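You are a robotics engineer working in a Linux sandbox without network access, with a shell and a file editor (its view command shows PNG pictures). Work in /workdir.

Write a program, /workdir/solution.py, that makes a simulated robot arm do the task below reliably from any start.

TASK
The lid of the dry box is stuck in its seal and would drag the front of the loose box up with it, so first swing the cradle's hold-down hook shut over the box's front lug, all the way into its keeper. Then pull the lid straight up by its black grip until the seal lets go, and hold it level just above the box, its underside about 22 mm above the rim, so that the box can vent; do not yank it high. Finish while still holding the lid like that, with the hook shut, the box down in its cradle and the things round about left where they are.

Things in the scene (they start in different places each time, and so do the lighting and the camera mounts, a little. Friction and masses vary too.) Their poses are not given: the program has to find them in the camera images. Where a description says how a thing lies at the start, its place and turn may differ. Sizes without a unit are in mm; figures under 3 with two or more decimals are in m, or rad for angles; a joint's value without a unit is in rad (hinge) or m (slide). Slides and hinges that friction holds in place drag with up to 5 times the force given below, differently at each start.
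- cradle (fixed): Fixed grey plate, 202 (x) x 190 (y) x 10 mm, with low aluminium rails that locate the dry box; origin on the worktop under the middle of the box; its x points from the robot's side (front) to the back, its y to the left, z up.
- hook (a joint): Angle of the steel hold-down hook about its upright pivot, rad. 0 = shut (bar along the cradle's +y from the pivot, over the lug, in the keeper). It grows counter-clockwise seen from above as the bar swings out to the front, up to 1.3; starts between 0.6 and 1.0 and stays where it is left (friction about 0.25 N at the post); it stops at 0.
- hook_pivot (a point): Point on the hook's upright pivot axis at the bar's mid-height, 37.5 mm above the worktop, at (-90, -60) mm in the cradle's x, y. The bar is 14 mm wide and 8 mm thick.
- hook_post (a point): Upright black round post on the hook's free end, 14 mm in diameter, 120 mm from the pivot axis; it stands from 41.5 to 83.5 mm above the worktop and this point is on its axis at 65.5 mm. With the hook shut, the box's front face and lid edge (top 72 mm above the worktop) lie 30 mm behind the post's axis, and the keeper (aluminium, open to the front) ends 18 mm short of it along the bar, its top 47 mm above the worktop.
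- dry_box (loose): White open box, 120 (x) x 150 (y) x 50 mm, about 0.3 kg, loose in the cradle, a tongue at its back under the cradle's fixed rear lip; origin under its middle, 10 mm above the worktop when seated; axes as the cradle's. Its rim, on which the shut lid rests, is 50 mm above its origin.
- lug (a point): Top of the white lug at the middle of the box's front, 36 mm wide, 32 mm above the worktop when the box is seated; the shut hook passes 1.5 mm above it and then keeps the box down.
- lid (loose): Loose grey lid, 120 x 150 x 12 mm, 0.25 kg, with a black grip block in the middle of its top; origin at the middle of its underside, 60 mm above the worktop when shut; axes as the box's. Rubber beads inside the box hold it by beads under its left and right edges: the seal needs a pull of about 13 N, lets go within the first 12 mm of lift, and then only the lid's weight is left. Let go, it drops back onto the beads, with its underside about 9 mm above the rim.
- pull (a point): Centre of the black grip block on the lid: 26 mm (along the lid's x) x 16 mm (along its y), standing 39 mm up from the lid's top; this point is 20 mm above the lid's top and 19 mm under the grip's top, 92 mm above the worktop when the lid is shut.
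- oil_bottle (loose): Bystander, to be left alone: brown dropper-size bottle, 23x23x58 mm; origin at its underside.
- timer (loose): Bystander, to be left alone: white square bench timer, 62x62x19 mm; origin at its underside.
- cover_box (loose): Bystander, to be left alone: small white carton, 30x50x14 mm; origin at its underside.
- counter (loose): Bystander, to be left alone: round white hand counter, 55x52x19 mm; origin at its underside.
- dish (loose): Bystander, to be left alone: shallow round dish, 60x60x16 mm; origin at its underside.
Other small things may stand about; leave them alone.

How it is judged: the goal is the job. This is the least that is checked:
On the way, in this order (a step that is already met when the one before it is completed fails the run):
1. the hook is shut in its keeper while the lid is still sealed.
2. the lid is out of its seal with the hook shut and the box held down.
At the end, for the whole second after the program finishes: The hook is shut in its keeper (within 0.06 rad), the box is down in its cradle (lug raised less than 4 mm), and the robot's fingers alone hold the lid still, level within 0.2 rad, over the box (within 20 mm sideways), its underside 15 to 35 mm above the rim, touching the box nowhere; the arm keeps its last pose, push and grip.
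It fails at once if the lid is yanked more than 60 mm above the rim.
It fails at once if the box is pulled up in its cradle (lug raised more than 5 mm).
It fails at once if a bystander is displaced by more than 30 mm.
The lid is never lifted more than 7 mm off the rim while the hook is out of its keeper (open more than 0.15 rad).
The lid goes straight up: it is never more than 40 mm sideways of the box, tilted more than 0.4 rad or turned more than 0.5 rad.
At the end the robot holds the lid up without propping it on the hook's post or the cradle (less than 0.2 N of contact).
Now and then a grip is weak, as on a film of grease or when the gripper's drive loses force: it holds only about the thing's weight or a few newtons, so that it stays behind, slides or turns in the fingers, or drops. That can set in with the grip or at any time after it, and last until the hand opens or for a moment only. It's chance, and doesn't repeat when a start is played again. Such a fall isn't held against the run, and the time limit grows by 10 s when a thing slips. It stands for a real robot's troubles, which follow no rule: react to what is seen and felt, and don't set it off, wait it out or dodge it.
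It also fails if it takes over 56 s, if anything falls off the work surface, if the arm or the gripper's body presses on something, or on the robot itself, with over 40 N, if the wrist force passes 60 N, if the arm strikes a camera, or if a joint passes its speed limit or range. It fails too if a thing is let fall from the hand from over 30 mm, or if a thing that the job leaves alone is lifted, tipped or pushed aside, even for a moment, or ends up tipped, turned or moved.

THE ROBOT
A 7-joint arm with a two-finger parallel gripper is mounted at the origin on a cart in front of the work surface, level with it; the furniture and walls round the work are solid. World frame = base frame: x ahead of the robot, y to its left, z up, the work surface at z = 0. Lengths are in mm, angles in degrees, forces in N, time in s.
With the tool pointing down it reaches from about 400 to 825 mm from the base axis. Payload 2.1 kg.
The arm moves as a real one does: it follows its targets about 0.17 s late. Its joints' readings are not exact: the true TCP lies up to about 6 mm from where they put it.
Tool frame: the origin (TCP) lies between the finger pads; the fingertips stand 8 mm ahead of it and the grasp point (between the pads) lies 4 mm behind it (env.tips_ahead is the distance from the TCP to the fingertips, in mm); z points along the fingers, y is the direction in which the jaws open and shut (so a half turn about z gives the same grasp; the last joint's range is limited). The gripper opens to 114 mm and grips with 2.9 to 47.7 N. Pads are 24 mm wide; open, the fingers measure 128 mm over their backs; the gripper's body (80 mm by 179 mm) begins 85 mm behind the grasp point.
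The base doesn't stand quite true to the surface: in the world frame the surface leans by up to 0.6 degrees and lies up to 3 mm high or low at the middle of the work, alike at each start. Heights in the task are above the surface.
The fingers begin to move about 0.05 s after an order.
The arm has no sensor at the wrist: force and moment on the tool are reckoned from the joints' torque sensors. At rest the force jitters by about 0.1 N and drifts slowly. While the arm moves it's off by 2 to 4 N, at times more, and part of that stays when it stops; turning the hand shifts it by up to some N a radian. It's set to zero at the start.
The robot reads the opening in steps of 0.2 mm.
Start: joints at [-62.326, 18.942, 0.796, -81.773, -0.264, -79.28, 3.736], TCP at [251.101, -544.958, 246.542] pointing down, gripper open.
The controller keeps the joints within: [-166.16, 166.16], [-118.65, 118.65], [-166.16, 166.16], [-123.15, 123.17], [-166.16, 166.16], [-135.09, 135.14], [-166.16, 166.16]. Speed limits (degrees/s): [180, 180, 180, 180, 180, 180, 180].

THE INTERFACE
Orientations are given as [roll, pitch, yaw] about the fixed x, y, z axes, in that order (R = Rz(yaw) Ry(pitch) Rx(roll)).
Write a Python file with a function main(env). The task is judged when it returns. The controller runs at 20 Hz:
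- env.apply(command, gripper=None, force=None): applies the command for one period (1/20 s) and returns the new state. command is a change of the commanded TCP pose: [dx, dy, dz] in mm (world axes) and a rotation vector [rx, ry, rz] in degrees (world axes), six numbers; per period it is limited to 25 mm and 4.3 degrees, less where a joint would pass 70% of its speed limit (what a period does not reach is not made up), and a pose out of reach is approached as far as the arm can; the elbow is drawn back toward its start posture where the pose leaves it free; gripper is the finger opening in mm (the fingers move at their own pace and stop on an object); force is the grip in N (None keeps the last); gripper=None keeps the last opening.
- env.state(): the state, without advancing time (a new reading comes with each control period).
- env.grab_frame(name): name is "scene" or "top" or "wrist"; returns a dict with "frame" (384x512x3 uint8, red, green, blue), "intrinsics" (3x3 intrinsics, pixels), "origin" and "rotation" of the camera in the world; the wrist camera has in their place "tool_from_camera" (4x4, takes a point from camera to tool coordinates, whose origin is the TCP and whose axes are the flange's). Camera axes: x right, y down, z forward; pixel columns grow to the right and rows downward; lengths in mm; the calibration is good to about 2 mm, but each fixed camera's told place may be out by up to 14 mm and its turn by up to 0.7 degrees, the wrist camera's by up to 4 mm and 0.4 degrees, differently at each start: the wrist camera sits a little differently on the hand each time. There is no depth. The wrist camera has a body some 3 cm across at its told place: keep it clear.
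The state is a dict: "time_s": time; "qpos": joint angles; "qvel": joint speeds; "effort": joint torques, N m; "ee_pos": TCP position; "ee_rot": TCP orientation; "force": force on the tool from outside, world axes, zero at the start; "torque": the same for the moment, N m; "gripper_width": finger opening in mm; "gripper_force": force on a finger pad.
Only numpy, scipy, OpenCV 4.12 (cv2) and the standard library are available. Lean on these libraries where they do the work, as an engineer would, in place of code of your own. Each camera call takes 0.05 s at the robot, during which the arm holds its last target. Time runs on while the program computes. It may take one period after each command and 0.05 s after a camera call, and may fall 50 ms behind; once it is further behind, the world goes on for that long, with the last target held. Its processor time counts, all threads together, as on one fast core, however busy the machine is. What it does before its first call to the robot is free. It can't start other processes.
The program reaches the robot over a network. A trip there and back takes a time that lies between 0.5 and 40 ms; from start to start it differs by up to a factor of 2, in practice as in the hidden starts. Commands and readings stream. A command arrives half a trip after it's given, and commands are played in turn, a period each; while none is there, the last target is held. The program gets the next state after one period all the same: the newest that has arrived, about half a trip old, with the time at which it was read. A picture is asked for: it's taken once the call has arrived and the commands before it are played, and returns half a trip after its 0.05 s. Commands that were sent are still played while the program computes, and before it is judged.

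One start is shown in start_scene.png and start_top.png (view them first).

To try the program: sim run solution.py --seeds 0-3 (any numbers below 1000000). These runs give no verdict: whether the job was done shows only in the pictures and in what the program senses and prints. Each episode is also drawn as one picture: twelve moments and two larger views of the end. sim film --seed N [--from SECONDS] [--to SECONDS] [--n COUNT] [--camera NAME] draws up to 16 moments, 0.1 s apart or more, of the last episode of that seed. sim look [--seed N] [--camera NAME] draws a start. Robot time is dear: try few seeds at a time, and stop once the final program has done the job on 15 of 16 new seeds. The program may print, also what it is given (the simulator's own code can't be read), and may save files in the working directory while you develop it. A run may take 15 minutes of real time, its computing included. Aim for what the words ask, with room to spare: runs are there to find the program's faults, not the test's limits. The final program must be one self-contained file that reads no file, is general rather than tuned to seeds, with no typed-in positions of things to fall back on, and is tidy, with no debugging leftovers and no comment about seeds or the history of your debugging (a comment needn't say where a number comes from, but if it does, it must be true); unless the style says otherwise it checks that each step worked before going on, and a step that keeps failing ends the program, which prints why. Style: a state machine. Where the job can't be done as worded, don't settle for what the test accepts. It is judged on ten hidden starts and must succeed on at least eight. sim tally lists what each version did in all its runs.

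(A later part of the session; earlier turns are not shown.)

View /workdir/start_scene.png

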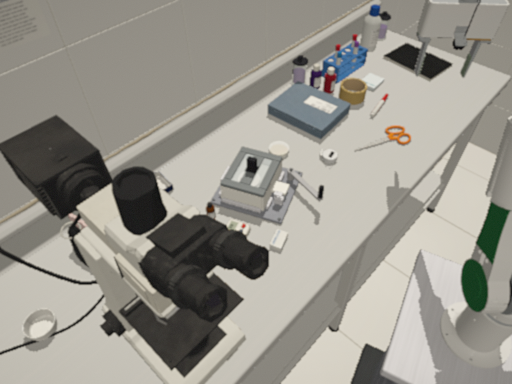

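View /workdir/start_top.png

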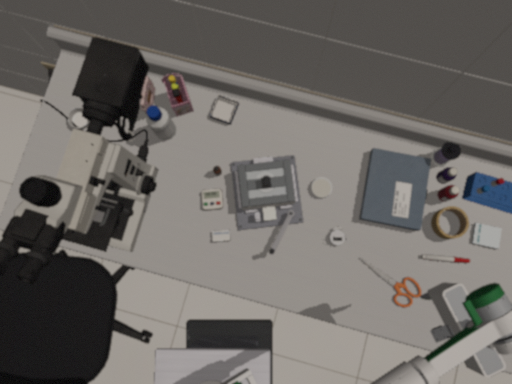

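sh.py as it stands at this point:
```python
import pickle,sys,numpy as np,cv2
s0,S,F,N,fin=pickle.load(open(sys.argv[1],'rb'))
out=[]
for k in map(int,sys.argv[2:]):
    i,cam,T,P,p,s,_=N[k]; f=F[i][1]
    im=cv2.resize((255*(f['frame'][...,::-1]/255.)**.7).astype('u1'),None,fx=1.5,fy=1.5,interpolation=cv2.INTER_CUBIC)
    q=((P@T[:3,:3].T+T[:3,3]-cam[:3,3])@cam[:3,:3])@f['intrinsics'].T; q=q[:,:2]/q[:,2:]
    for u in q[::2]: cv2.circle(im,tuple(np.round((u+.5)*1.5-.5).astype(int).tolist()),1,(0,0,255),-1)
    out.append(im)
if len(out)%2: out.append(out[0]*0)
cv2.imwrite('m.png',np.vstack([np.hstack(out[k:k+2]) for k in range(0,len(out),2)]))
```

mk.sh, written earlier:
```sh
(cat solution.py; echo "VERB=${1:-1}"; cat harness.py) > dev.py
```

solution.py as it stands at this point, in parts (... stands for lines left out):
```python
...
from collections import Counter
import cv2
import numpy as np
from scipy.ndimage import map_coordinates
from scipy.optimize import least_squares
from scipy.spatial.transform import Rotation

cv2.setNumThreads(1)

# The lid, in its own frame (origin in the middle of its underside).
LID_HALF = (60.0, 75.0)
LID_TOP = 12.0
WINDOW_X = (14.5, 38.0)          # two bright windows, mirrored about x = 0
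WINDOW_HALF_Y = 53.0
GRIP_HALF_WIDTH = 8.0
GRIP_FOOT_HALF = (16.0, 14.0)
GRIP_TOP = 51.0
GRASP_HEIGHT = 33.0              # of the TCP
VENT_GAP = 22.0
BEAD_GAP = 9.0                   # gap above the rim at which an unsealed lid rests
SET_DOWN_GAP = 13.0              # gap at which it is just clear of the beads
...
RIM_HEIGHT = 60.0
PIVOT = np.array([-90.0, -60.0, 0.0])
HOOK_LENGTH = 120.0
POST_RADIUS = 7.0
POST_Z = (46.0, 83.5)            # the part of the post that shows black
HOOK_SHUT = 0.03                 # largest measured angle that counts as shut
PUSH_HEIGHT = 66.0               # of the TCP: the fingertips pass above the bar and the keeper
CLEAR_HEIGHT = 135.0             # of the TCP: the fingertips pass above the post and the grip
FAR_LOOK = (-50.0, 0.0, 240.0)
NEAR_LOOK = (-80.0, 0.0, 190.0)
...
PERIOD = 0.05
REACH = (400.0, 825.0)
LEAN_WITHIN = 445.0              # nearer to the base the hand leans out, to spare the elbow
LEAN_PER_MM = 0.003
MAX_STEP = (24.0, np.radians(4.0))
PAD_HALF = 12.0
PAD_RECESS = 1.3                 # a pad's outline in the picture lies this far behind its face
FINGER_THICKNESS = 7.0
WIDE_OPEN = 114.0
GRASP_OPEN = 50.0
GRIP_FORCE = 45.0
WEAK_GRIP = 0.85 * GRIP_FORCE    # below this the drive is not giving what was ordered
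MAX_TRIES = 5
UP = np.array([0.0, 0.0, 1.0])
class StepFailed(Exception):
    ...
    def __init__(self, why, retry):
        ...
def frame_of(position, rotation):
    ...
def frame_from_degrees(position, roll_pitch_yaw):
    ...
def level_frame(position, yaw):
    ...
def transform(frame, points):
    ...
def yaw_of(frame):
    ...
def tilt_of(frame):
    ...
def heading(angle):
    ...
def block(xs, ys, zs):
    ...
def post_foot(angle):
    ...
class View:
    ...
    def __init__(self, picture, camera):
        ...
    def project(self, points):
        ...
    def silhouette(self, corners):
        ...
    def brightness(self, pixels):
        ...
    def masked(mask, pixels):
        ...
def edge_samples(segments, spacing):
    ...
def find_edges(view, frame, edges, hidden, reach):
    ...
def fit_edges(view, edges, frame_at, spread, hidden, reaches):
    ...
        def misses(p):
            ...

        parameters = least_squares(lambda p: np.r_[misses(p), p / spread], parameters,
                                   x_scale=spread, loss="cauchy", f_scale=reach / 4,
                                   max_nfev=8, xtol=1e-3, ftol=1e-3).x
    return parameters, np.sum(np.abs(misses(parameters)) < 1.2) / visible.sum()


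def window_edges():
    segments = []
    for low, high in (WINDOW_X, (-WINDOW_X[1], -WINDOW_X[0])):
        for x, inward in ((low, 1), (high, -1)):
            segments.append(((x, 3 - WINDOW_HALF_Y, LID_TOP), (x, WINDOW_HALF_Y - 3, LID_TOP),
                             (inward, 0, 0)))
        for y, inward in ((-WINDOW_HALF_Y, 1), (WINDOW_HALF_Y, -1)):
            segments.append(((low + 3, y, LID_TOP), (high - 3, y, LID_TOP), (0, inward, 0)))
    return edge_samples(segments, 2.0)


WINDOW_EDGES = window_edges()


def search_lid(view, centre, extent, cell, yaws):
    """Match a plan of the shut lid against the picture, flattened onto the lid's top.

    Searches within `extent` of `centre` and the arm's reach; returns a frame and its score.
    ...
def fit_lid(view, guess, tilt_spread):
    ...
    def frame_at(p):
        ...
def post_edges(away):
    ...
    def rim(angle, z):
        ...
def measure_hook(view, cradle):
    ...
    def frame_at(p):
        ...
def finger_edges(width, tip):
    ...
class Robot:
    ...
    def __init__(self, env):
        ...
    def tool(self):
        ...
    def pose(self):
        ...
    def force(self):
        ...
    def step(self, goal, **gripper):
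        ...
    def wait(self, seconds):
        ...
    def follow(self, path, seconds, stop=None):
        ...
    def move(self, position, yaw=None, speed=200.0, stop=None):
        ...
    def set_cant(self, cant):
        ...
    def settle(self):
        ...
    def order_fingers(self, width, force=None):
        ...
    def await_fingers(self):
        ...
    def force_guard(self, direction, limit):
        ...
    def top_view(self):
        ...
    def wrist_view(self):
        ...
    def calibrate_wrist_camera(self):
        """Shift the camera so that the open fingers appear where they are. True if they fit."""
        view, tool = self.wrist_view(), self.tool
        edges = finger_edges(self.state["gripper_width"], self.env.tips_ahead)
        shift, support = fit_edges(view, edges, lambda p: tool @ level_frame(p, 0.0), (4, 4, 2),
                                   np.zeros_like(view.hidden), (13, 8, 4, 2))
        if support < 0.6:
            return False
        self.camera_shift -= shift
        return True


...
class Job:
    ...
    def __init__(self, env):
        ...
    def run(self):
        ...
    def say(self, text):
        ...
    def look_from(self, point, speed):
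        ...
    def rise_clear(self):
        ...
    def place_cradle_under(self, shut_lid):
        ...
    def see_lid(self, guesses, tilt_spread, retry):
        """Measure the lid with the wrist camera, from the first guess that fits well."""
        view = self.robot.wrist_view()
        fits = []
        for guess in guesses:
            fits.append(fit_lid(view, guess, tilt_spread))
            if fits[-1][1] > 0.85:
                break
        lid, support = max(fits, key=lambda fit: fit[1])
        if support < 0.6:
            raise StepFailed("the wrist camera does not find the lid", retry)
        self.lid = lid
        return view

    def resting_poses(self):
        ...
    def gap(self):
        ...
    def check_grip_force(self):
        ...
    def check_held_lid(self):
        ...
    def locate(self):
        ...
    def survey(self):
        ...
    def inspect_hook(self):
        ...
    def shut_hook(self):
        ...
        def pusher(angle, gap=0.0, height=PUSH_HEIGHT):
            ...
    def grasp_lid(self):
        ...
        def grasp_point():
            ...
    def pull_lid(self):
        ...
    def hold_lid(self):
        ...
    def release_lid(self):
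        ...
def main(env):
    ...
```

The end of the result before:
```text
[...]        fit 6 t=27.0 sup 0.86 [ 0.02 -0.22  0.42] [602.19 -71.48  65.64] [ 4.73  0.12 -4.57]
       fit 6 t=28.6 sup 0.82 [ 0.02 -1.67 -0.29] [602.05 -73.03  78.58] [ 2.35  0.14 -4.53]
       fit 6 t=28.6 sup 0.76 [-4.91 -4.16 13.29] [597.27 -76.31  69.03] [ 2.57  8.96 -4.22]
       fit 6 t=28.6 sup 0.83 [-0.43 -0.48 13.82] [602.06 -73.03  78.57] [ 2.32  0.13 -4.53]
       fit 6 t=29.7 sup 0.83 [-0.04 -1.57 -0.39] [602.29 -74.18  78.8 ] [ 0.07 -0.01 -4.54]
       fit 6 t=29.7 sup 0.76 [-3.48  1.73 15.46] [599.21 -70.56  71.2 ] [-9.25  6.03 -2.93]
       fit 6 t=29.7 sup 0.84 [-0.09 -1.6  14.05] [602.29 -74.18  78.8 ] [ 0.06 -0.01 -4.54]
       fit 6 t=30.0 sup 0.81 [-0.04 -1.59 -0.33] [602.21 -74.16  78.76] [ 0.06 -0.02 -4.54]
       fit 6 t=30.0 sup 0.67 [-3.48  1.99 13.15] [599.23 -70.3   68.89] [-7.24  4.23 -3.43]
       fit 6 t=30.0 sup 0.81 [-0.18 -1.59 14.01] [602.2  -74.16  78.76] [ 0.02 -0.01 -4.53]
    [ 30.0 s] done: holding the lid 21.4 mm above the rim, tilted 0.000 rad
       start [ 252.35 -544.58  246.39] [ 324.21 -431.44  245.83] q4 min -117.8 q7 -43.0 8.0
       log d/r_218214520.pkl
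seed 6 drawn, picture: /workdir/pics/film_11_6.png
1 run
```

```bash
cd /workdir; python3 sh.py d/r_218214520.pkl 3 11 12 14; python3 - <<'E'
import pickle,cv2,numpy as np
s0,S,F,N,fin=pickle.load(open('d/r_218214520.pkl','rb'))
im=F[N[11][0]][1]['frame']
print(im[150:330:2,180].mean(1).round())
print(im[195,120:160].mean(1).round())
cv2.imwrite('m1.png',cv2.resize(im[130:360,100:400,::-1],None,fx=4,fy=4,interpolation=cv2.INTER_CUBIC))
E
```

View /workdir/m.png

View /workdir/m1.png

```text
[123. 123. 122. 120. 119. 109.  91. 111. 168. 173. 172. 172. 171. 172.
 173. 173. 173. 172. 173. 173. 173. 173. 173. 172. 173. 173. 172. 173.
 161. 137.  87.  86. 100. 109. 114. 113. 114. 114. 112. 112. 114. 112.
 112. 112. 112. 111. 111. 110.  97.  72.  72.  72.  71.  72.  71.  72.
  69.  95. 163. 170. 171. 170. 171. 170. 170. 169. 170. 166. 152. 150.
 146. 137. 112.  73.  58.  54.  54.  55.  56.  54.  55.  55.  55.  56.
  54.  54.  55.  54.  55.  54.]
[115. 116. 115. 114. 116. 116. 116. 116. 112. 107.  99.  92.  85.  76.
  64.  66.  97. 129. 137. 141. 149. 151. 152. 151. 147. 140. 137. 138.
 137. 137. 135. 132. 138. 157. 169. 172. 173. 172. 173. 172.]
```

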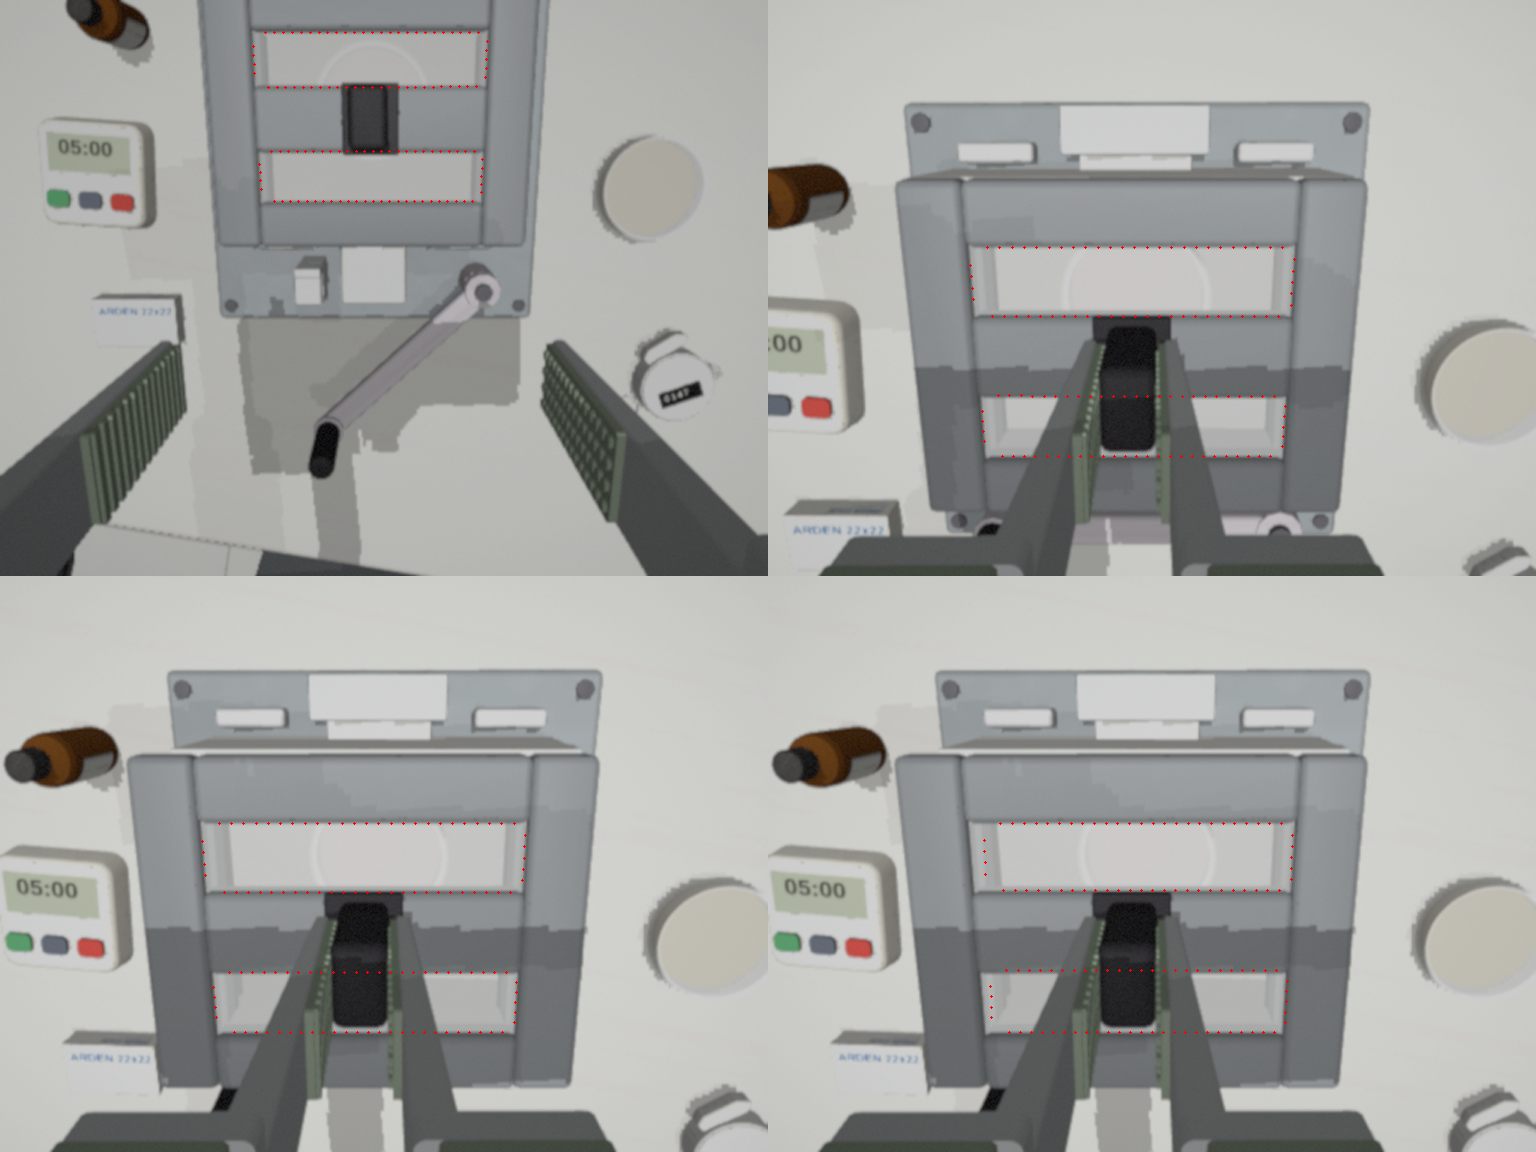

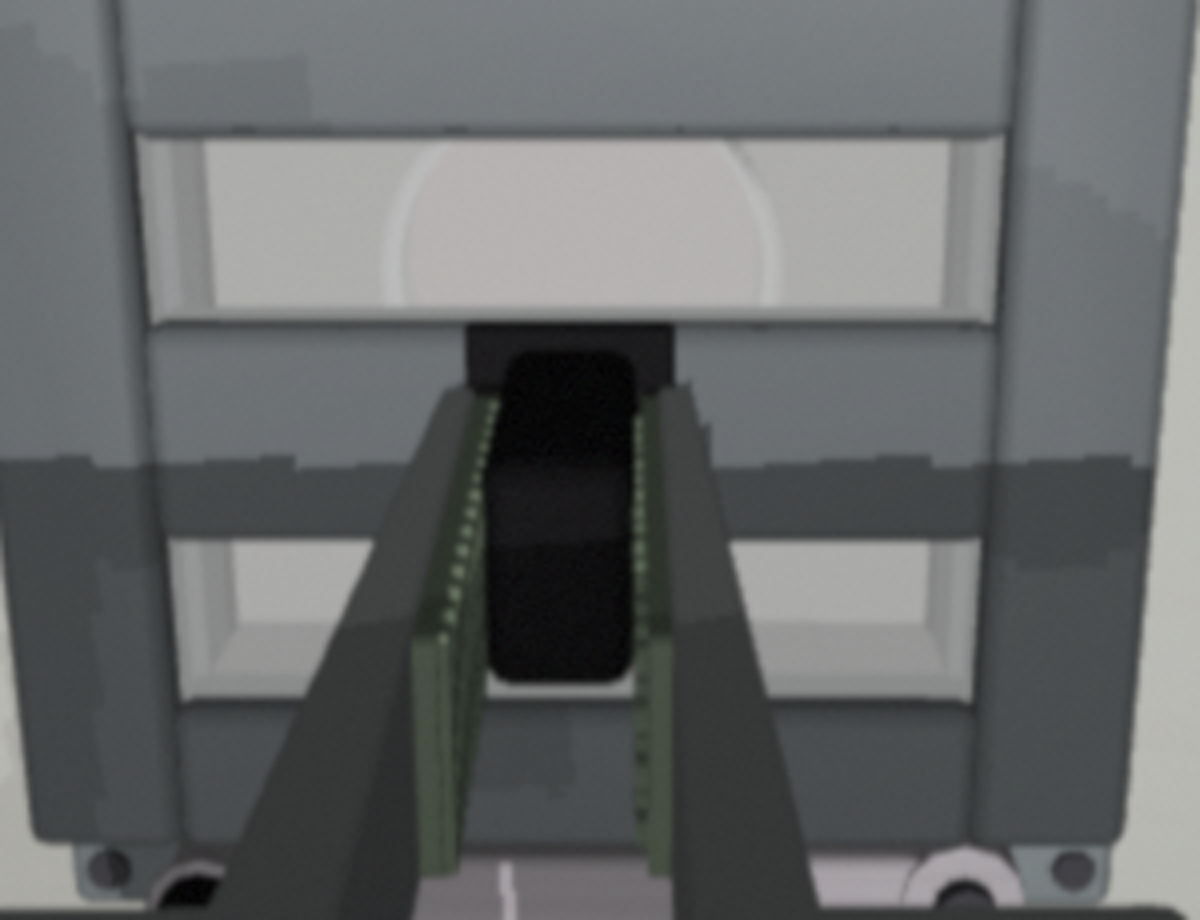

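```bash
cd /workdir; cat > a6.py <<'E'
import pickle,glob,numpy as np
import solution as so
from solution import *
np.set_printoptions(precision=1,suppress=True,linewidth=220)
def cases():
  for fn in sorted(glob.glob('d/r_*')):
    s0,S,F,N,fin=pickle.load(open(fn,'rb'))
    seen={}
    for n in N:
        if len(n[4])==6 and n[0] not in seen: seen[n[0]]=n
        elif len(n[4])==6 and n[5]>seen[n[0]][5]+.1: seen[n[0]]=n
    for i,n in seen.items():
        st=S[n[6]-1][2]; f=F[i][1]
        class E:
            tips_ahead=8
            def state(s): return st
            def apply(s,c,**k): return st
            def grab_frame(s,x): return f
        v=Robot(E()).wrist_view(); v.camera=n[1]
        yield fn,i,v,n[2],st
if __name__=='__main__':
  P,A,B=WINDOW_EDGES
  key=np.where(A[:,1]!=0,P[:,0],P[:,1]*10).round(1); ks=np.unique(key); print(ks)
  for fn,i,v,T,st in cases():
    if i>7 and i!=9: continue
    grip=block((-16,16),(-14,14),(12,51)); hid=v.hidden|v.silhouette(transform(T,grip))
    found,nr,vis,used=find_edges(v,T,WINDOW_EDGES,hid,2)
    r=np.sum((found-v.project(transform(T,P)))*nr,1)
    print(fn[4:10],i,int(st['ee_pos'][2]),np.array([np.median(r[(key==k)&vis]) if ((key==k)&vis).any() else np.nan for k in ks]),np.array([used[(key==k)&vis].mean() if ((key==k)&vis).any() else np.nan for k in ks]))
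E
python3 a6.py
```

```text
[-530.   -38.   -14.5   14.5   38.   530. ]
217057 4 240 [0.1 0.  0.2 0.8 0.  0.1] [1. 1. 1. 1. 1. 1.]
217057 5 159 [0.1 0.1 0.5 0.9 0.  0.1] [1. 1. 1. 1. 1. 1.]
217057 6 157 [0.1 0.1 0.4 0.8 0.  0.1] [1. 1. 1. 1. 1. 1.]
217057 7 129 [ 0.   0.2  1.   0.5  0.1 -0. ] [1. 1. 1. 1. 1. 1.]
217057 9 86 [ 0.   nan  1.4  0.4  0.1 -0. ] [ 1. nan  1.  1.  1.  1.]
217503 4 240 [-0.   0.1  0.8  0.7  0.1  0. ] [1. 1. 1. 1. 1. 1.]
217503 5 158 [ 0.  -0.   0.7  1.   0.3  0. ] [1. 1. 1. 1. 1. 1.]
217503 6 158 [0.  0.3 1.  0.8 0.1 0. ] [1. 1. 1. 1. 1. 1.]
217503 7 129 [-0.  -0.   1.   0.9  0.2 -0. ] [1.  1.  0.9 1.  1.  1. ]
217503 9 87 [-0.   0.1  1.3  1.1  0.1  0. ] [1. 1. 1. 1. 1. 1.]
217538 4 240 [0.1 0.  0.1 0.7 0.1 0.1] [1. 1. 1. 1. 1. 1.]
217538 5 159 [ 0.1 -0.3  0.2  1.  -0.   0.1] [1. 1. 1. 1. 1. 1.]
217538 6 159 [0.2 0.  0.4 1.  0.  0.1] [1. 1. 1. 1. 1. 1.]
217538 7 129 [-0.   0.   0.7  0.2  0.1 -0. ] [1. 1. 1. 1. 1. 1.]
217538 9 87 [-0.   0.   1.2  0.5  0.1 -0. ] [1. 1. 1. 1. 1. 1.]
217567 4 240 [-0.   0.1  0.7  0.6  0.1 -0.1] [1. 1. 1. 1. 1. 1.]
217567 5 159 [ 0.2 -0.1  0.7  0.7  0.   0.1] [1. 1. 1. 1. 1. 1.]
217567 6 159 [ 0.  -0.3  0.7  0.7  0.   0. ] [1. 1. 1. 1. 1. 1.]
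217567 7 130 [-0.   0.2  0.9  0.5  0.2 -0.1] [1. 1. 1. 1. 1. 1.]
217567 9 87 [0.  0.1 1.1 0.7 0.1 0. ] [1. 1. 1. 1. 1. 1.]
217763 4 240 [0.  0.1 0.6 0.5 0.1 0. ] [1. 1. 1. 1. 1. 1.]
217763 5 168 [0.  0.  1.  0.5 0.1 0. ] [1. 1. 1. 1. 1. 1.]
217763 6 168 [0.1 0.  0.6 0.8 0.  0.1] [1. 1. 1. 1. 1. 1.]
217763 7 133 [-0.  -0.   0.8  0.8  0.1 -0. ] [1. 1. 1. 1. 1. 1.]
217763 9 91 [0.  0.1 1.1 0.9 0.1 0. ] [1. 1. 1. 1. 1. 1.]
217843 4 240 [0.  0.1 0.7 0.8 0.1 0. ] [1. 1. 1. 1. 1. 1.]
217843 5 167 [-0.   0.1  0.7  1.1  0.1  0. ] [1. 1. 1. 1. 1. 1.]
217843 6 167 [0.  0.1 0.7 0.7 0.1 0. ] [1. 1. 1. 1. 1. 1.]
217843 7 133 [-0.   0.   0.9  0.7  0.1 -0. ] [1. 1. 1. 1. 1. 1.]
217843 9 90 [0.  0.2 1.  1.1 0.1 0. ] [1. 1. 1. 1. 1. 1.]
218022 4 240 [0.1 0.  0.4 1.  0.  0.1] [1. 1. 1. 1. 1. 1.]
218022 5 168 [-0.1 -0.2  1.3  1.3  0.  -0.1] [1. 1. 1. 1. 1. 1.]
218022 6 167 [ 0.1 -0.   0.7  1.1  0.2  0.2] [1. 1. 1. 1. 1. 1.]
218022 7 168 [0.1 0.  1.  1.3 0.1 0.1] [1. 1. 1. 1. 1. 1.]
218022 9 92 [-0.1 -0.   1.   0.5  0.1 -0.1] [1. 1. 1. 1. 1. 1.]
218030 4 240 [-0.   0.1  0.8  0.7  0.1 -0. ] [1. 1. 1. 1. 1. 1.]
218030 5 166 [-0.1  0.1  0.7  1.   0.1 -0. ] [1. 1. 1. 1. 1. 1.]
218030 6 167 [-0.   0.1  1.   1.1  0.1  0. ] [1. 1. 1. 1. 1. 1.]
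218030 7 167 [-0.1  0.3  1.   1.2  0.1 -0. ] [1. 1. 1. 1. 1. 1.]
218030 9 91 [-0.  -0.   1.   0.7  0.1 -0. ] [1. 1. 1. 1. 1. 1.]
218214 4 240 [-0.   0.1  1.   0.9  0.1 -0. ] [1. 1. 1. 1. 1. 1.]
218214 5 185 [-0.1  0.1  1.3  1.3  0.1 -0.1] [1. 1. 1. 1. 1. 1.]
218214 6 185 [-0.1  0.1  0.9  1.3  0.1 -0. ] [1. 1. 1. 1. 1. 1.]
218214 7 131 [-0.   0.1  0.6  1.4  0.   0.1] [1. 1. 1. 1. 1. 1.]
218214 9 89 [-0.   0.1  1.3  1.3  0.2  0. ] [1. 1. 1. 1. 1. 1.]
```

```bash
cd /workdir; python3 - <<'E'
s=open('solution.py').read()
def rep(a,b):
    global s
    assert s.count(a)==1,a
    s=s.replace(a,b)
def between(a,b,new):
    global s
    i=s.index(a); j=s.index(b,i); s=s[:i]+new+s[j:]
rep("WINDOW_X = (14.5, 38.0)","WINDOW_X = (15.0, 38.0)")
between("def window_edges():","WINDOW_EDGES =",'''def window_edges():
    """The windows' outlines, the short ends sampled densely so that they count as much."""
    sides, ends = [], []
    for low, high in (WINDOW_X, (-WINDOW_X[1], -WINDOW_X[0])):
        for x, inward in ((low, 1), (high, -1)):
            sides.append(((x, 3 - WINDOW_HALF_Y, LID_TOP), (x, WINDOW_HALF_Y - 3, LID_TOP),
                          (inward, 0, 0)))
        for y, inward in ((-WINDOW_HALF_Y, 1), (WINDOW_HALF_Y, -1)):
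            ends.append(((low + 3, y, LID_TOP), (high - 3, y, LID_TOP), (0, inward, 0)))
    return tuple(map(np.vstack, zip(edge_samples(sides, 2.5), edge_samples(ends, 0.7))))


''')
rep("if fits[-1][1] > 0.85:","if fits[-1][1] > 0.92:")
rep("if support < 0.6:\n            raise StepFailed(\"the wrist camera does not find the lid\"","if support < 0.75:\n            raise StepFailed(\"the wrist camera does not find the lid\"")
open('solution.py','w').write(s)
E
cat > a7.py <<'E'
from a6 import *
rng=np.random.default_rng(0); good=[];bad=[];cap={}
for fn,i,v,T,st in cases():
    if '217057' in fn and i>20: continue
    T,s=fit_lid(v,T,.1); good.append(s)
    if s<.93: print('low',fn,i,round(s,2))
    if st['ee_pos'][2]<125:
      for dz in(-22,-13,-6,4,8,13,22):
        G=level_frame(T[:3,3]+[*rng.normal(0,1.5,2),dz],yaw_of(T)); L,s2=fit_lid(v,G,.1)
        e=np.linalg.norm(L[:3,3]-T[:3,3]); cap.setdefault(dz,[]).append(e<1.5)
        if e>1.5: bad.append((round(s2,2),round(e,1)))
print(len(good),np.percentile(good,[0,5,50])*100); print(sorted(bad)[::-1][:20],len(bad)); print({k:round(np.mean(x),2) for k,x in cap.items()})
E
python3 a7.py
```

```text
116 [ 98.7 100.  100. ]
[(np.float64(0.89), np.float64(10.1)), (np.float64(0.87), np.float64(9.4)), (np.float64(0.83), np.float64(6.8)), (np.float64(0.74), np.float64(12.5)), (np.float64(0.74), np.float64(8.5)), (np.float64(0.72), np.float64(8.4)), (np.float64(0.71), np.float64(9.5)), (np.float64(0.7), np.float64(10.3)), (np.float64(0.69), np.float64(11.9)), (np.float64(0.67), np.float64(13.5)), (np.float64(0.66), np.float64(13.8)), (np.float64(0.66), np.float64(10.4)), (np.float64(0.66), np.float64(10.4)), (np.float64(0.65), np.float64(16.9)), (np.float64(0.65), np.float64(10.4)), (np.float64(0.64), np.float64(11.8)), (np.float64(0.64), np.float64(5.3)), (np.float64(0.63), np.float64(13.3)), (np.float64(0.59), np.float64(19.2)), (np.float64(0.56), np.float64(40.8))] 42
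{-22: np.float64(0.76), -13: np.float64(1.0), -6: np.float64(1.0), 4: np.float64(1.0), 8: np.float64(1.0), 13: np.float64(0.99), 22: np.float64(0.66)}
```

```bash
cd /workdir; sed -n 1,62p solution.py; awk 'length>100{print FILENAME": "FNR}' solution.py; python3 -m pyflakes solution.py 2>&1 | head -3; sim run solution.py --seeds 100-105
```

```text
"""Shut the cradle's hold-down hook, then pull the dry box's lid out of its seal and hold it.

The top camera finds the lid roughly; the wrist camera, corrected against the outline of the
fingers, measures the lid and the hook's post. The hook is pushed round with the side of the
closed fingers. Lengths are in mm, angles in rad, forces in N.
"""
from collections import Counter

import cv2
import numpy as np
from scipy.ndimage import map_coordinates
from scipy.optimize import least_squares
from scipy.spatial.transform import Rotation

cv2.setNumThreads(1)

# The lid, in its own frame (origin in the middle of its underside).
LID_HALF = (60.0, 75.0)
LID_TOP = 12.0
WINDOW_X = (15.0, 38.0)          # two bright windows, mirrored about x = 0
WINDOW_HALF_Y = 53.0
GRIP_HALF_WIDTH = 8.0
GRIP_FOOT_HALF = (16.0, 14.0)
GRIP_TOP = 51.0
GRASP_HEIGHT = 33.0              # of the TCP
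VENT_GAP = 22.0
BEAD_GAP = 9.0                   # gap above the rim at which an unsealed lid rests
SET_DOWN_GAP = 13.0              # gap at which it is just clear of the beads

# The cradle, in its own frame (origin on the worktop).
RIM_HEIGHT = 60.0
PIVOT = np.array([-90.0, -60.0, 0.0])
HOOK_LENGTH = 120.0
POST_RADIUS = 7.0
POST_Z = (46.0, 83.5)            # the part of the post that shows black
HOOK_SHUT = 0.03                 # largest measured angle that counts as shut
PUSH_HEIGHT = 66.0               # of the TCP: the fingertips pass above the bar and the keeper
CLEAR_HEIGHT = 135.0             # of the TCP: the fingertips pass above the post and the grip
FAR_LOOK = (-50.0, 0.0, 240.0)
NEAR_LOOK = (-80.0, 0.0, 190.0)

# The robot.
PERIOD = 0.05
REACH = (400.0, 825.0)
LEAN_WITHIN = 445.0              # nearer to the base the hand leans out, to spare the elbow
LEAN_PER_MM = 0.003
MAX_STEP = (24.0, np.radians(4.0))
PAD_HALF = 12.0
PAD_RECESS = 1.3                 # a pad's outline in the picture lies this far behind its face
FINGER_THICKNESS = 7.0
WIDE_OPEN = 114.0
GRASP_OPEN = 50.0
GRIP_FORCE = 45.0
WEAK_GRIP = 0.85 * GRIP_FORCE    # below this the drive is not giving what was ordered

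MAX_TRIES = 5
UP = np.array([0.0, 0.0, 1.0])


class StepFailed(Exception):
    """A step did not work; `retry` names the state from which to try it again."""

seed 100: ran (23.81 s)
  peaks (forces smoothed over 0.04 s; joint_speed as a share of its limit): {'wrist_N': 14.95, 'joint_speed': 0.35}
  printed:
    [  6.0 s] hook at 0.714 rad
    [ 16.6 s] hook at 0.004 rad
    [ 22.5 s] done: holding the lid 22.4 mm above the rim, tilted 0.009 rad
seed 101: ran (23.72 s)
  peaks (forces smoothed over 0.04 s; joint_speed as a share of its limit): {'wrist_N': 15.58, 'joint_speed': 0.42}
  printed:
    [  5.2 s] hook at 0.988 rad
    [ 16.5 s] hook at 0.006 rad
    [ 22.4 s] done: holding the lid 22.2 mm above the rim, tilted 0.007 rad
seed 102: ran (23.86 s)
  peaks (forces smoothed over 0.04 s; joint_speed as a share of its limit): {'wrist_N': 14.17, 'joint_speed': 0.42}
  printed:
    [  5.8 s] hook at 0.998 rad
    [ 16.7 s] hook at 0.005 rad
    [ 22.5 s] done: holding the lid 22.2 mm above the rim, tilted 0.009 rad
seed 103: ran (27.96 s)
  peaks (forces smoothed over 0.04 s; joint_speed as a share of its limit): {'wrist_N': 14.69, 'joint_speed': 0.41}
  printed:
    [  6.0 s] hook at 0.712 rad
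    [ 16.6 s] hook at 0.006 rad
    [ 19.9 s] grasp_lid: the fingers grip with only 32.1 N
    [ 26.6 s] done: holding the lid 22.0 mm above the rim, tilted 0.008 rad
seed 104: ran (24.25 s)
  peaks (forces smoothed over 0.04 s; joint_speed as a share of its limit): {'wrist_N': 17.81, 'joint_speed': 0.36}
  printed:
    [  6.1 s] hook at 0.757 rad
    [ 16.9 s] hook at 0.004 rad
    [ 22.9 s] done: holding the lid 22.3 mm above the rim, tilted 0.007 rad
seed 105: ran (24.28 s)
  peaks (forces smoothed over 0.04 s; joint_speed as a share of its limit): {'wrist_N': 17.51, 'joint_speed': 0.38}
  printed:
    [  6.2 s] hook at 0.853 rad
    [ 17.1 s] hook at 0.006 rad
    [ 23.0 s] done: holding the lid 22.3 mm above the rim, tilted 0.004 rad
seed 100 drawn, picture: /workdir/pics/film_17_100.png
seed 101 drawn, picture: /workdir/pics/film_17_101.png
seed 102 drawn, picture: /workdir/pics/film_17_102.png
seed 103 drawn, picture: /workdir/pics/film_17_103.png
seed 104 drawn, picture: /workdir/pics/film_17_104.png
seed 105 drawn, picture: /workdir/pics/film_17_105.png
6 run
```

```bash
cd /workdir; sim run solution.py --seeds 106-115 | grep -v drawn
```

View /workdir/pics/film_17_103.png

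```text
seed 106: ran (23.59 s)
  peaks (forces smoothed over 0.04 s; joint_speed as a share of its limit): {'wrist_N': 18.77, 'joint_speed': 0.37}
  printed:
    [  5.8 s] hook at 0.682 rad
    [ 16.3 s] hook at 0.003 rad
    [ 22.3 s] done: holding the lid 22.2 mm above the rim, tilted 0.001 rad
seed 107: ran (24.2 s)
  peaks (forces smoothed over 0.04 s; joint_speed as a share of its limit): {'wrist_N': 14.41, 'joint_speed': 0.42}
  printed:
    [  5.5 s] hook at 0.669 rad
    [ 15.9 s] hook at 0.009 rad
    [ 22.9 s] done: holding the lid 22.1 mm above the rim, tilted 0.006 rad
seed 108: ran (23.33 s)
  peaks (forces smoothed over 0.04 s; joint_speed as a share of its limit): {'wrist_N': 14.82, 'joint_speed': 0.4}
  printed:
    [  5.6 s] hook at 0.755 rad
    [ 16.1 s] hook at 0.005 rad
    [ 22.0 s] done: holding the lid 22.2 mm above the rim, tilted 0.008 rad
seed 109: ran (23.5 s)
  peaks (forces smoothed over 0.04 s; joint_speed as a share of its limit): {'wrist_N': 15.29, 'joint_speed': 0.38}
  printed:
    [  5.8 s] hook at 0.805 rad
    [ 16.2 s] hook at 0.003 rad
    [ 22.2 s] done: holding the lid 22.2 mm above the rim, tilted 0.012 rad
seed 110: ran (22.74 s)
  peaks (forces smoothed over 0.04 s; joint_speed as a share of its limit): {'wrist_N': 15.12, 'joint_speed': 0.38}
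  printed:
    [  5.6 s] hook at 0.628 rad
    [ 15.6 s] hook at 0.005 rad
    [ 21.4 s] done: holding the lid 22.1 mm above the rim, tilted 0.005 rad
seed 111: ran (23.34 s)
  peaks (forces smoothed over 0.04 s; joint_speed as a share of its limit): {'wrist_N': 13.13, 'joint_speed': 0.42}
  printed:
    [  5.8 s] hook at 0.911 rad
    [ 16.1 s] hook at 0.004 rad
    [ 22.0 s] done: holding the lid 22.2 mm above the rim, tilted 0.005 rad
seed 112: ran (23.92 s)
  peaks (forces smoothed over 0.04 s; joint_speed as a share of its limit): {'wrist_N': 19.59, 'joint_speed': 0.35}
  printed:
    [  5.9 s] hook at 0.760 rad
    [ 16.6 s] hook at 0.003 rad
    [ 22.6 s] done: holding the lid 22.5 mm above the rim, tilted 0.007 rad
seed 113: ran (23.47 s)
  peaks (forces smoothed over 0.04 s; joint_speed as a share of its limit): {'wrist_N': 15.49, 'joint_speed': 0.42}
  printed:
    [  5.8 s] hook at 0.929 rad
    [ 16.2 s] hook at 0.004 rad
    [ 22.1 s] done: holding the lid 22.2 mm above the rim, tilted 0.013 rad
seed 114: ran (24.25 s)
  peaks (forces smoothed over 0.04 s; joint_speed as a share of its limit): {'wrist_N': 13.72, 'joint_speed': 0.41}
  printed:
    [  5.9 s] hook at 0.898 rad
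    [ 17.0 s] hook at 0.007 rad
    [ 22.9 s] done: holding the lid 22.1 mm above the rim, tilted 0.008 rad
seed 115: ran (23.33 s)
  peaks (forces smoothed over 0.04 s; joint_speed as a share of its limit): {'wrist_N': 14.58, 'joint_speed': 0.4}
  printed:
    [  6.0 s] hook at 0.670 rad
    [ 16.1 s] hook at 0.006 rad
    [ 22.0 s] done: holding the lid 22.1 mm above the rim, tilted 0.002 rad
10 run
```

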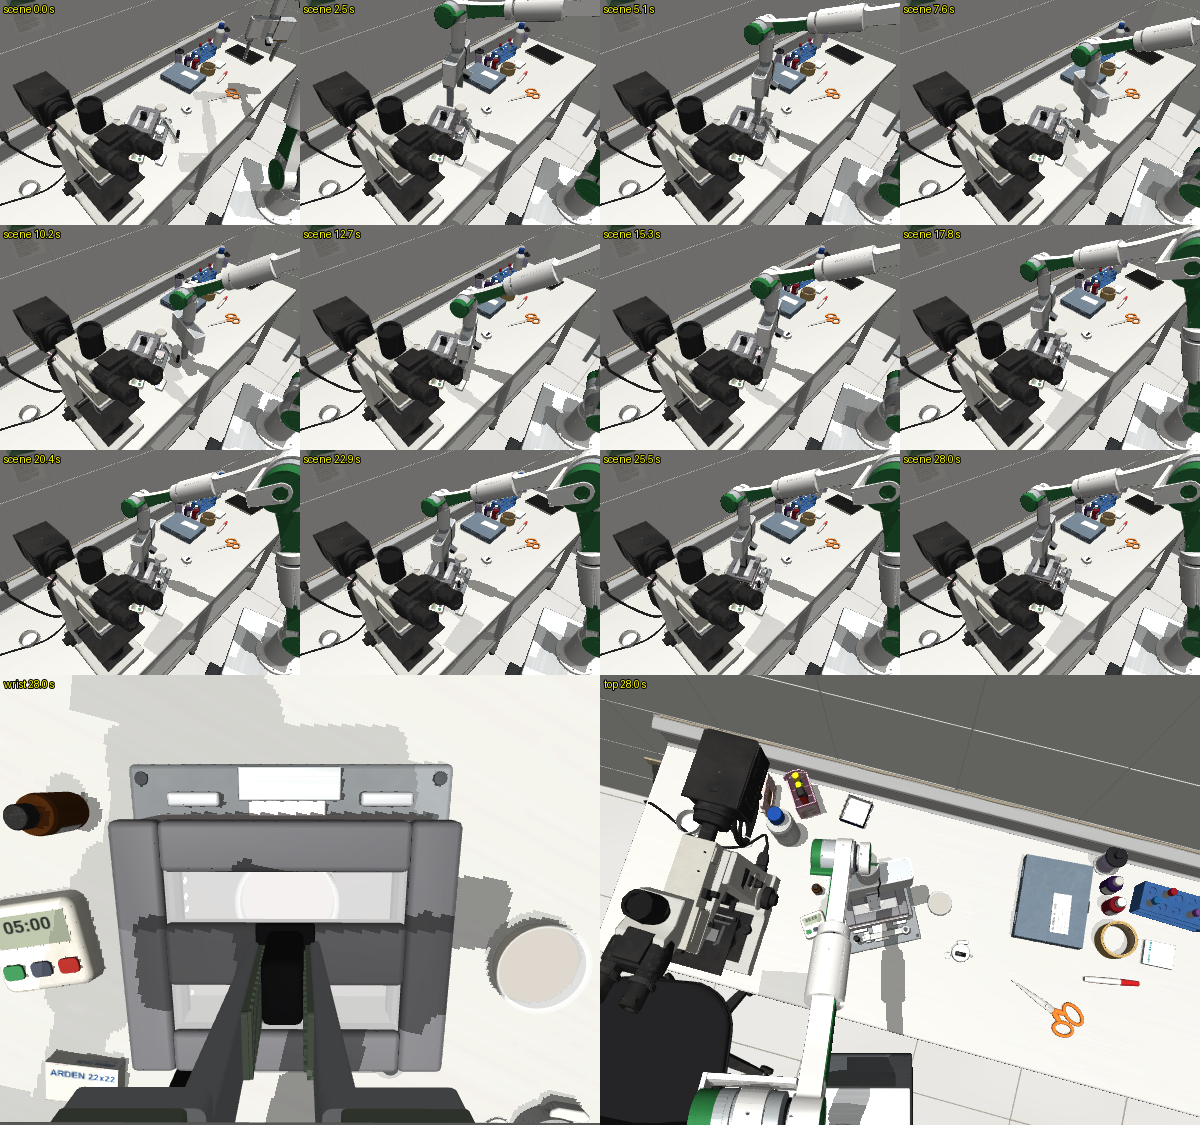

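```bash
cd /workdir; python3 - <<'E'
import cv2,glob,numpy as np
T=[]
for s in range(100,116):
    im=cv2.imread(glob.glob(f'pics/film_*_{s}.png')[0])
    w=cv2.resize(im[675:1125,0:600],(293,220),interpolation=cv2.INTER_AREA); t=im[820:1040,780:1000]
    c=np.hstack([w,t]); cv2.putText(c,str(s),(120,18),0,.6,(0,0,255),2); T.append(c)
T+= [T[0]*0]*2
cv2.imwrite('m.png',np.vstack([np.hstack(T[k:k+3]) for k in range(0,18,3)]))
E
sim film --seed 103 --from 10 --to 16 --n 6 --camera top; sim tally | tail -20
```

View /workdir/m.png

```text
picture: /workdir/pics/part_0_103.png
version 1, p0.py: 1 runs, on seeds 0; peak wrist force 0 N, highest fall 0 mm, largest shift of a thing to be left alone 0 mm
version 2, p1.py: 1 runs, on seeds 0; peak wrist force 0 N, highest fall 0 mm, largest shift of a thing to be left alone 0 mm
version 3, dev.py: 1 runs, on seeds 0; peak wrist force 17 N, highest fall 1 mm, largest shift of a thing to be left alone 0 mm
version 4, dev.py: 3 runs, on seeds 1-3; peak wrist force 17 N, highest fall 0 mm, largest shift of a thing to be left alone 0 mm
version 5, dev.py: 2 runs, on seeds 11,28; peak wrist force 17 N, highest fall 0 mm, largest shift of a thing to be left alone 0 mm
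version 6, inj.py: 2 runs, on seeds 4-5; peak wrist force 16 N, highest fall 5 mm, largest shift of a thing to be left alone 0 mm
version 7, inj.py: 1 runs, on seeds 6; peak wrist force 16 N, highest fall 1 mm, largest shift of a thing to be left alone 0 mm
version 8, solution.py as it stands: 16 runs, on seeds 100-115; peak wrist force 20 N, highest fall 0 mm, largest shift of a thing to be left alone 0 mm
```

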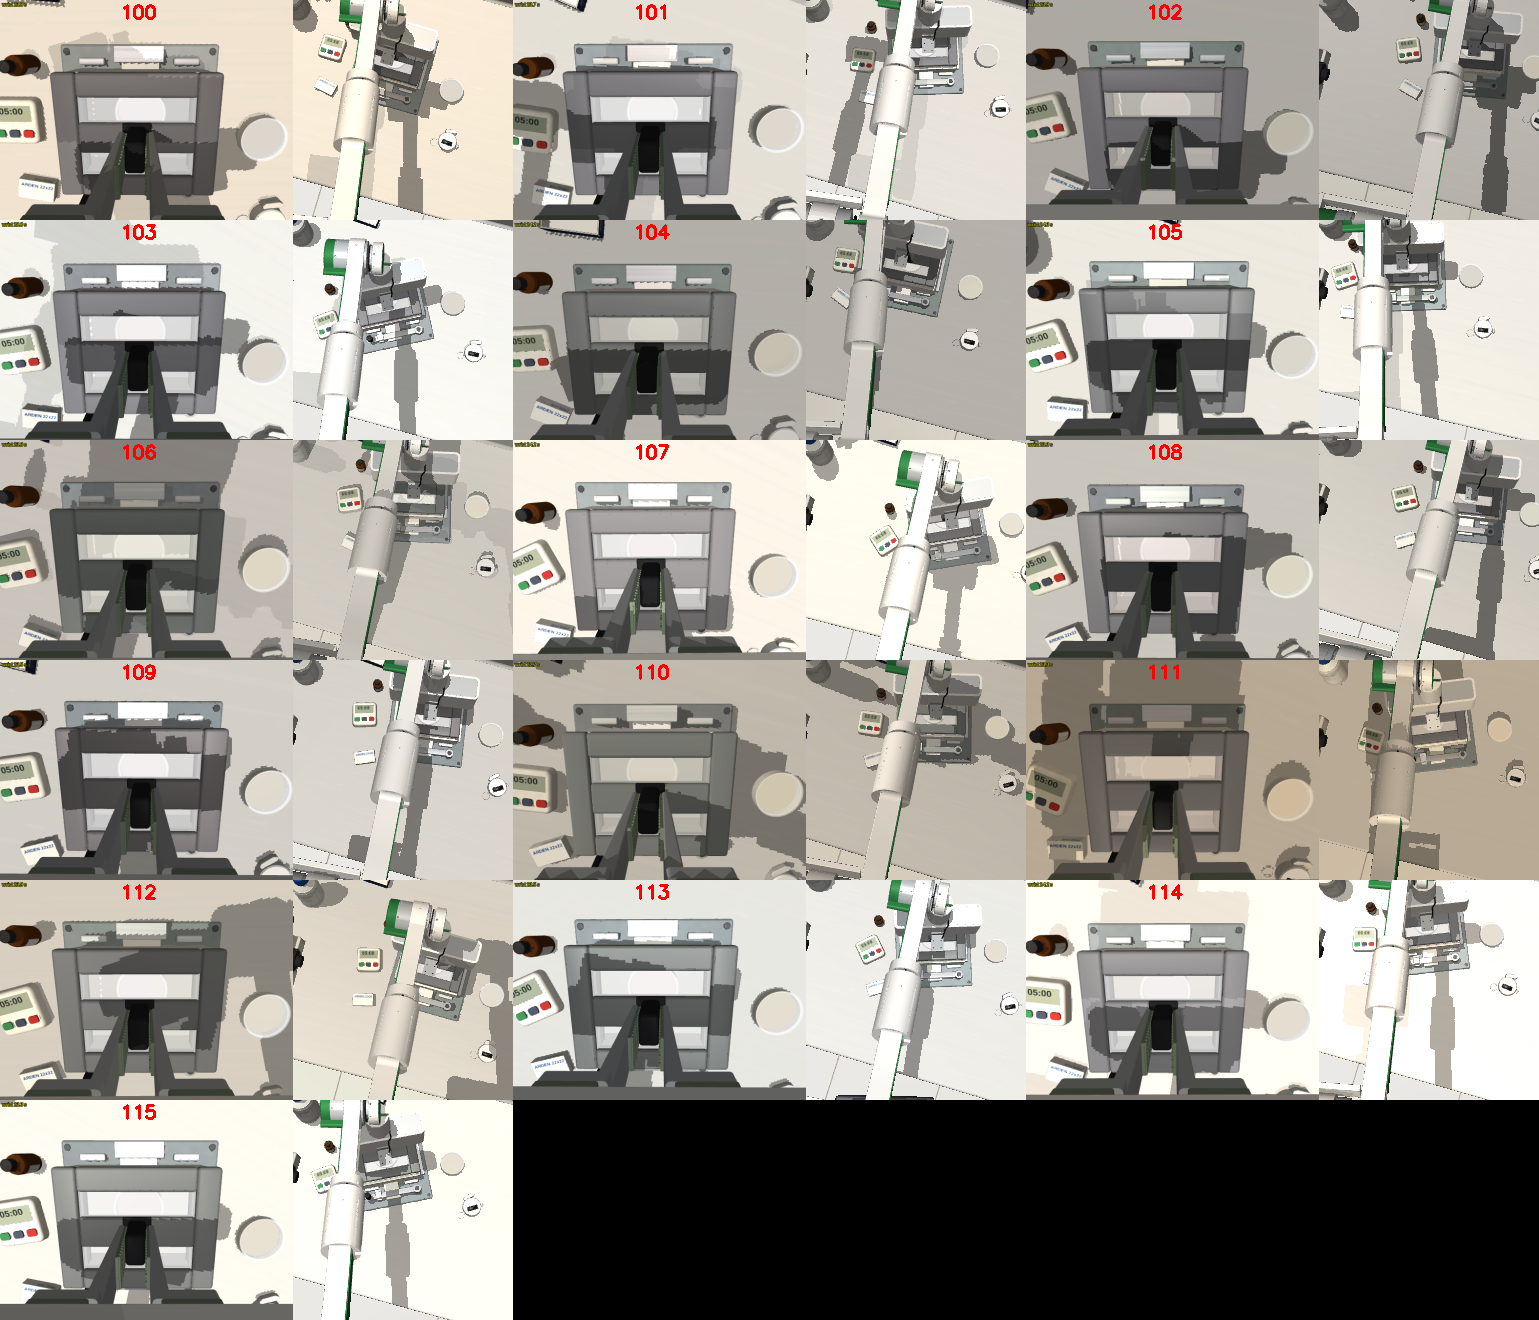

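View /workdir/pics/part_0_103.png

```bash
cd /workdir; mkdir -p dev; mv a?.py p0.py p1.py pl.py sh.py mk.sh harness.py dev.py inj.py m.png m1.png d dev/; rm -rf __pycache__; ls; grep -nE "open\(|pickle|seed|print" solution.py
```

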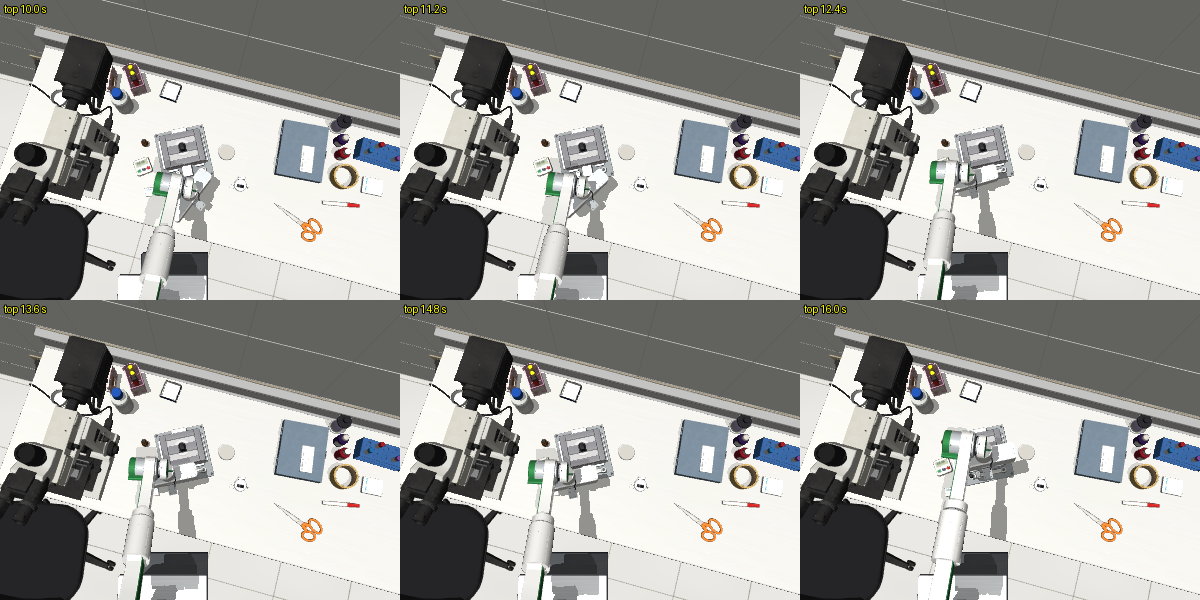

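```text
dev
pics
solution.py
start_scene.png
start_top.png
452:        print(f"[{self.robot.state['time_s']:5.1f} s] {text}")
```

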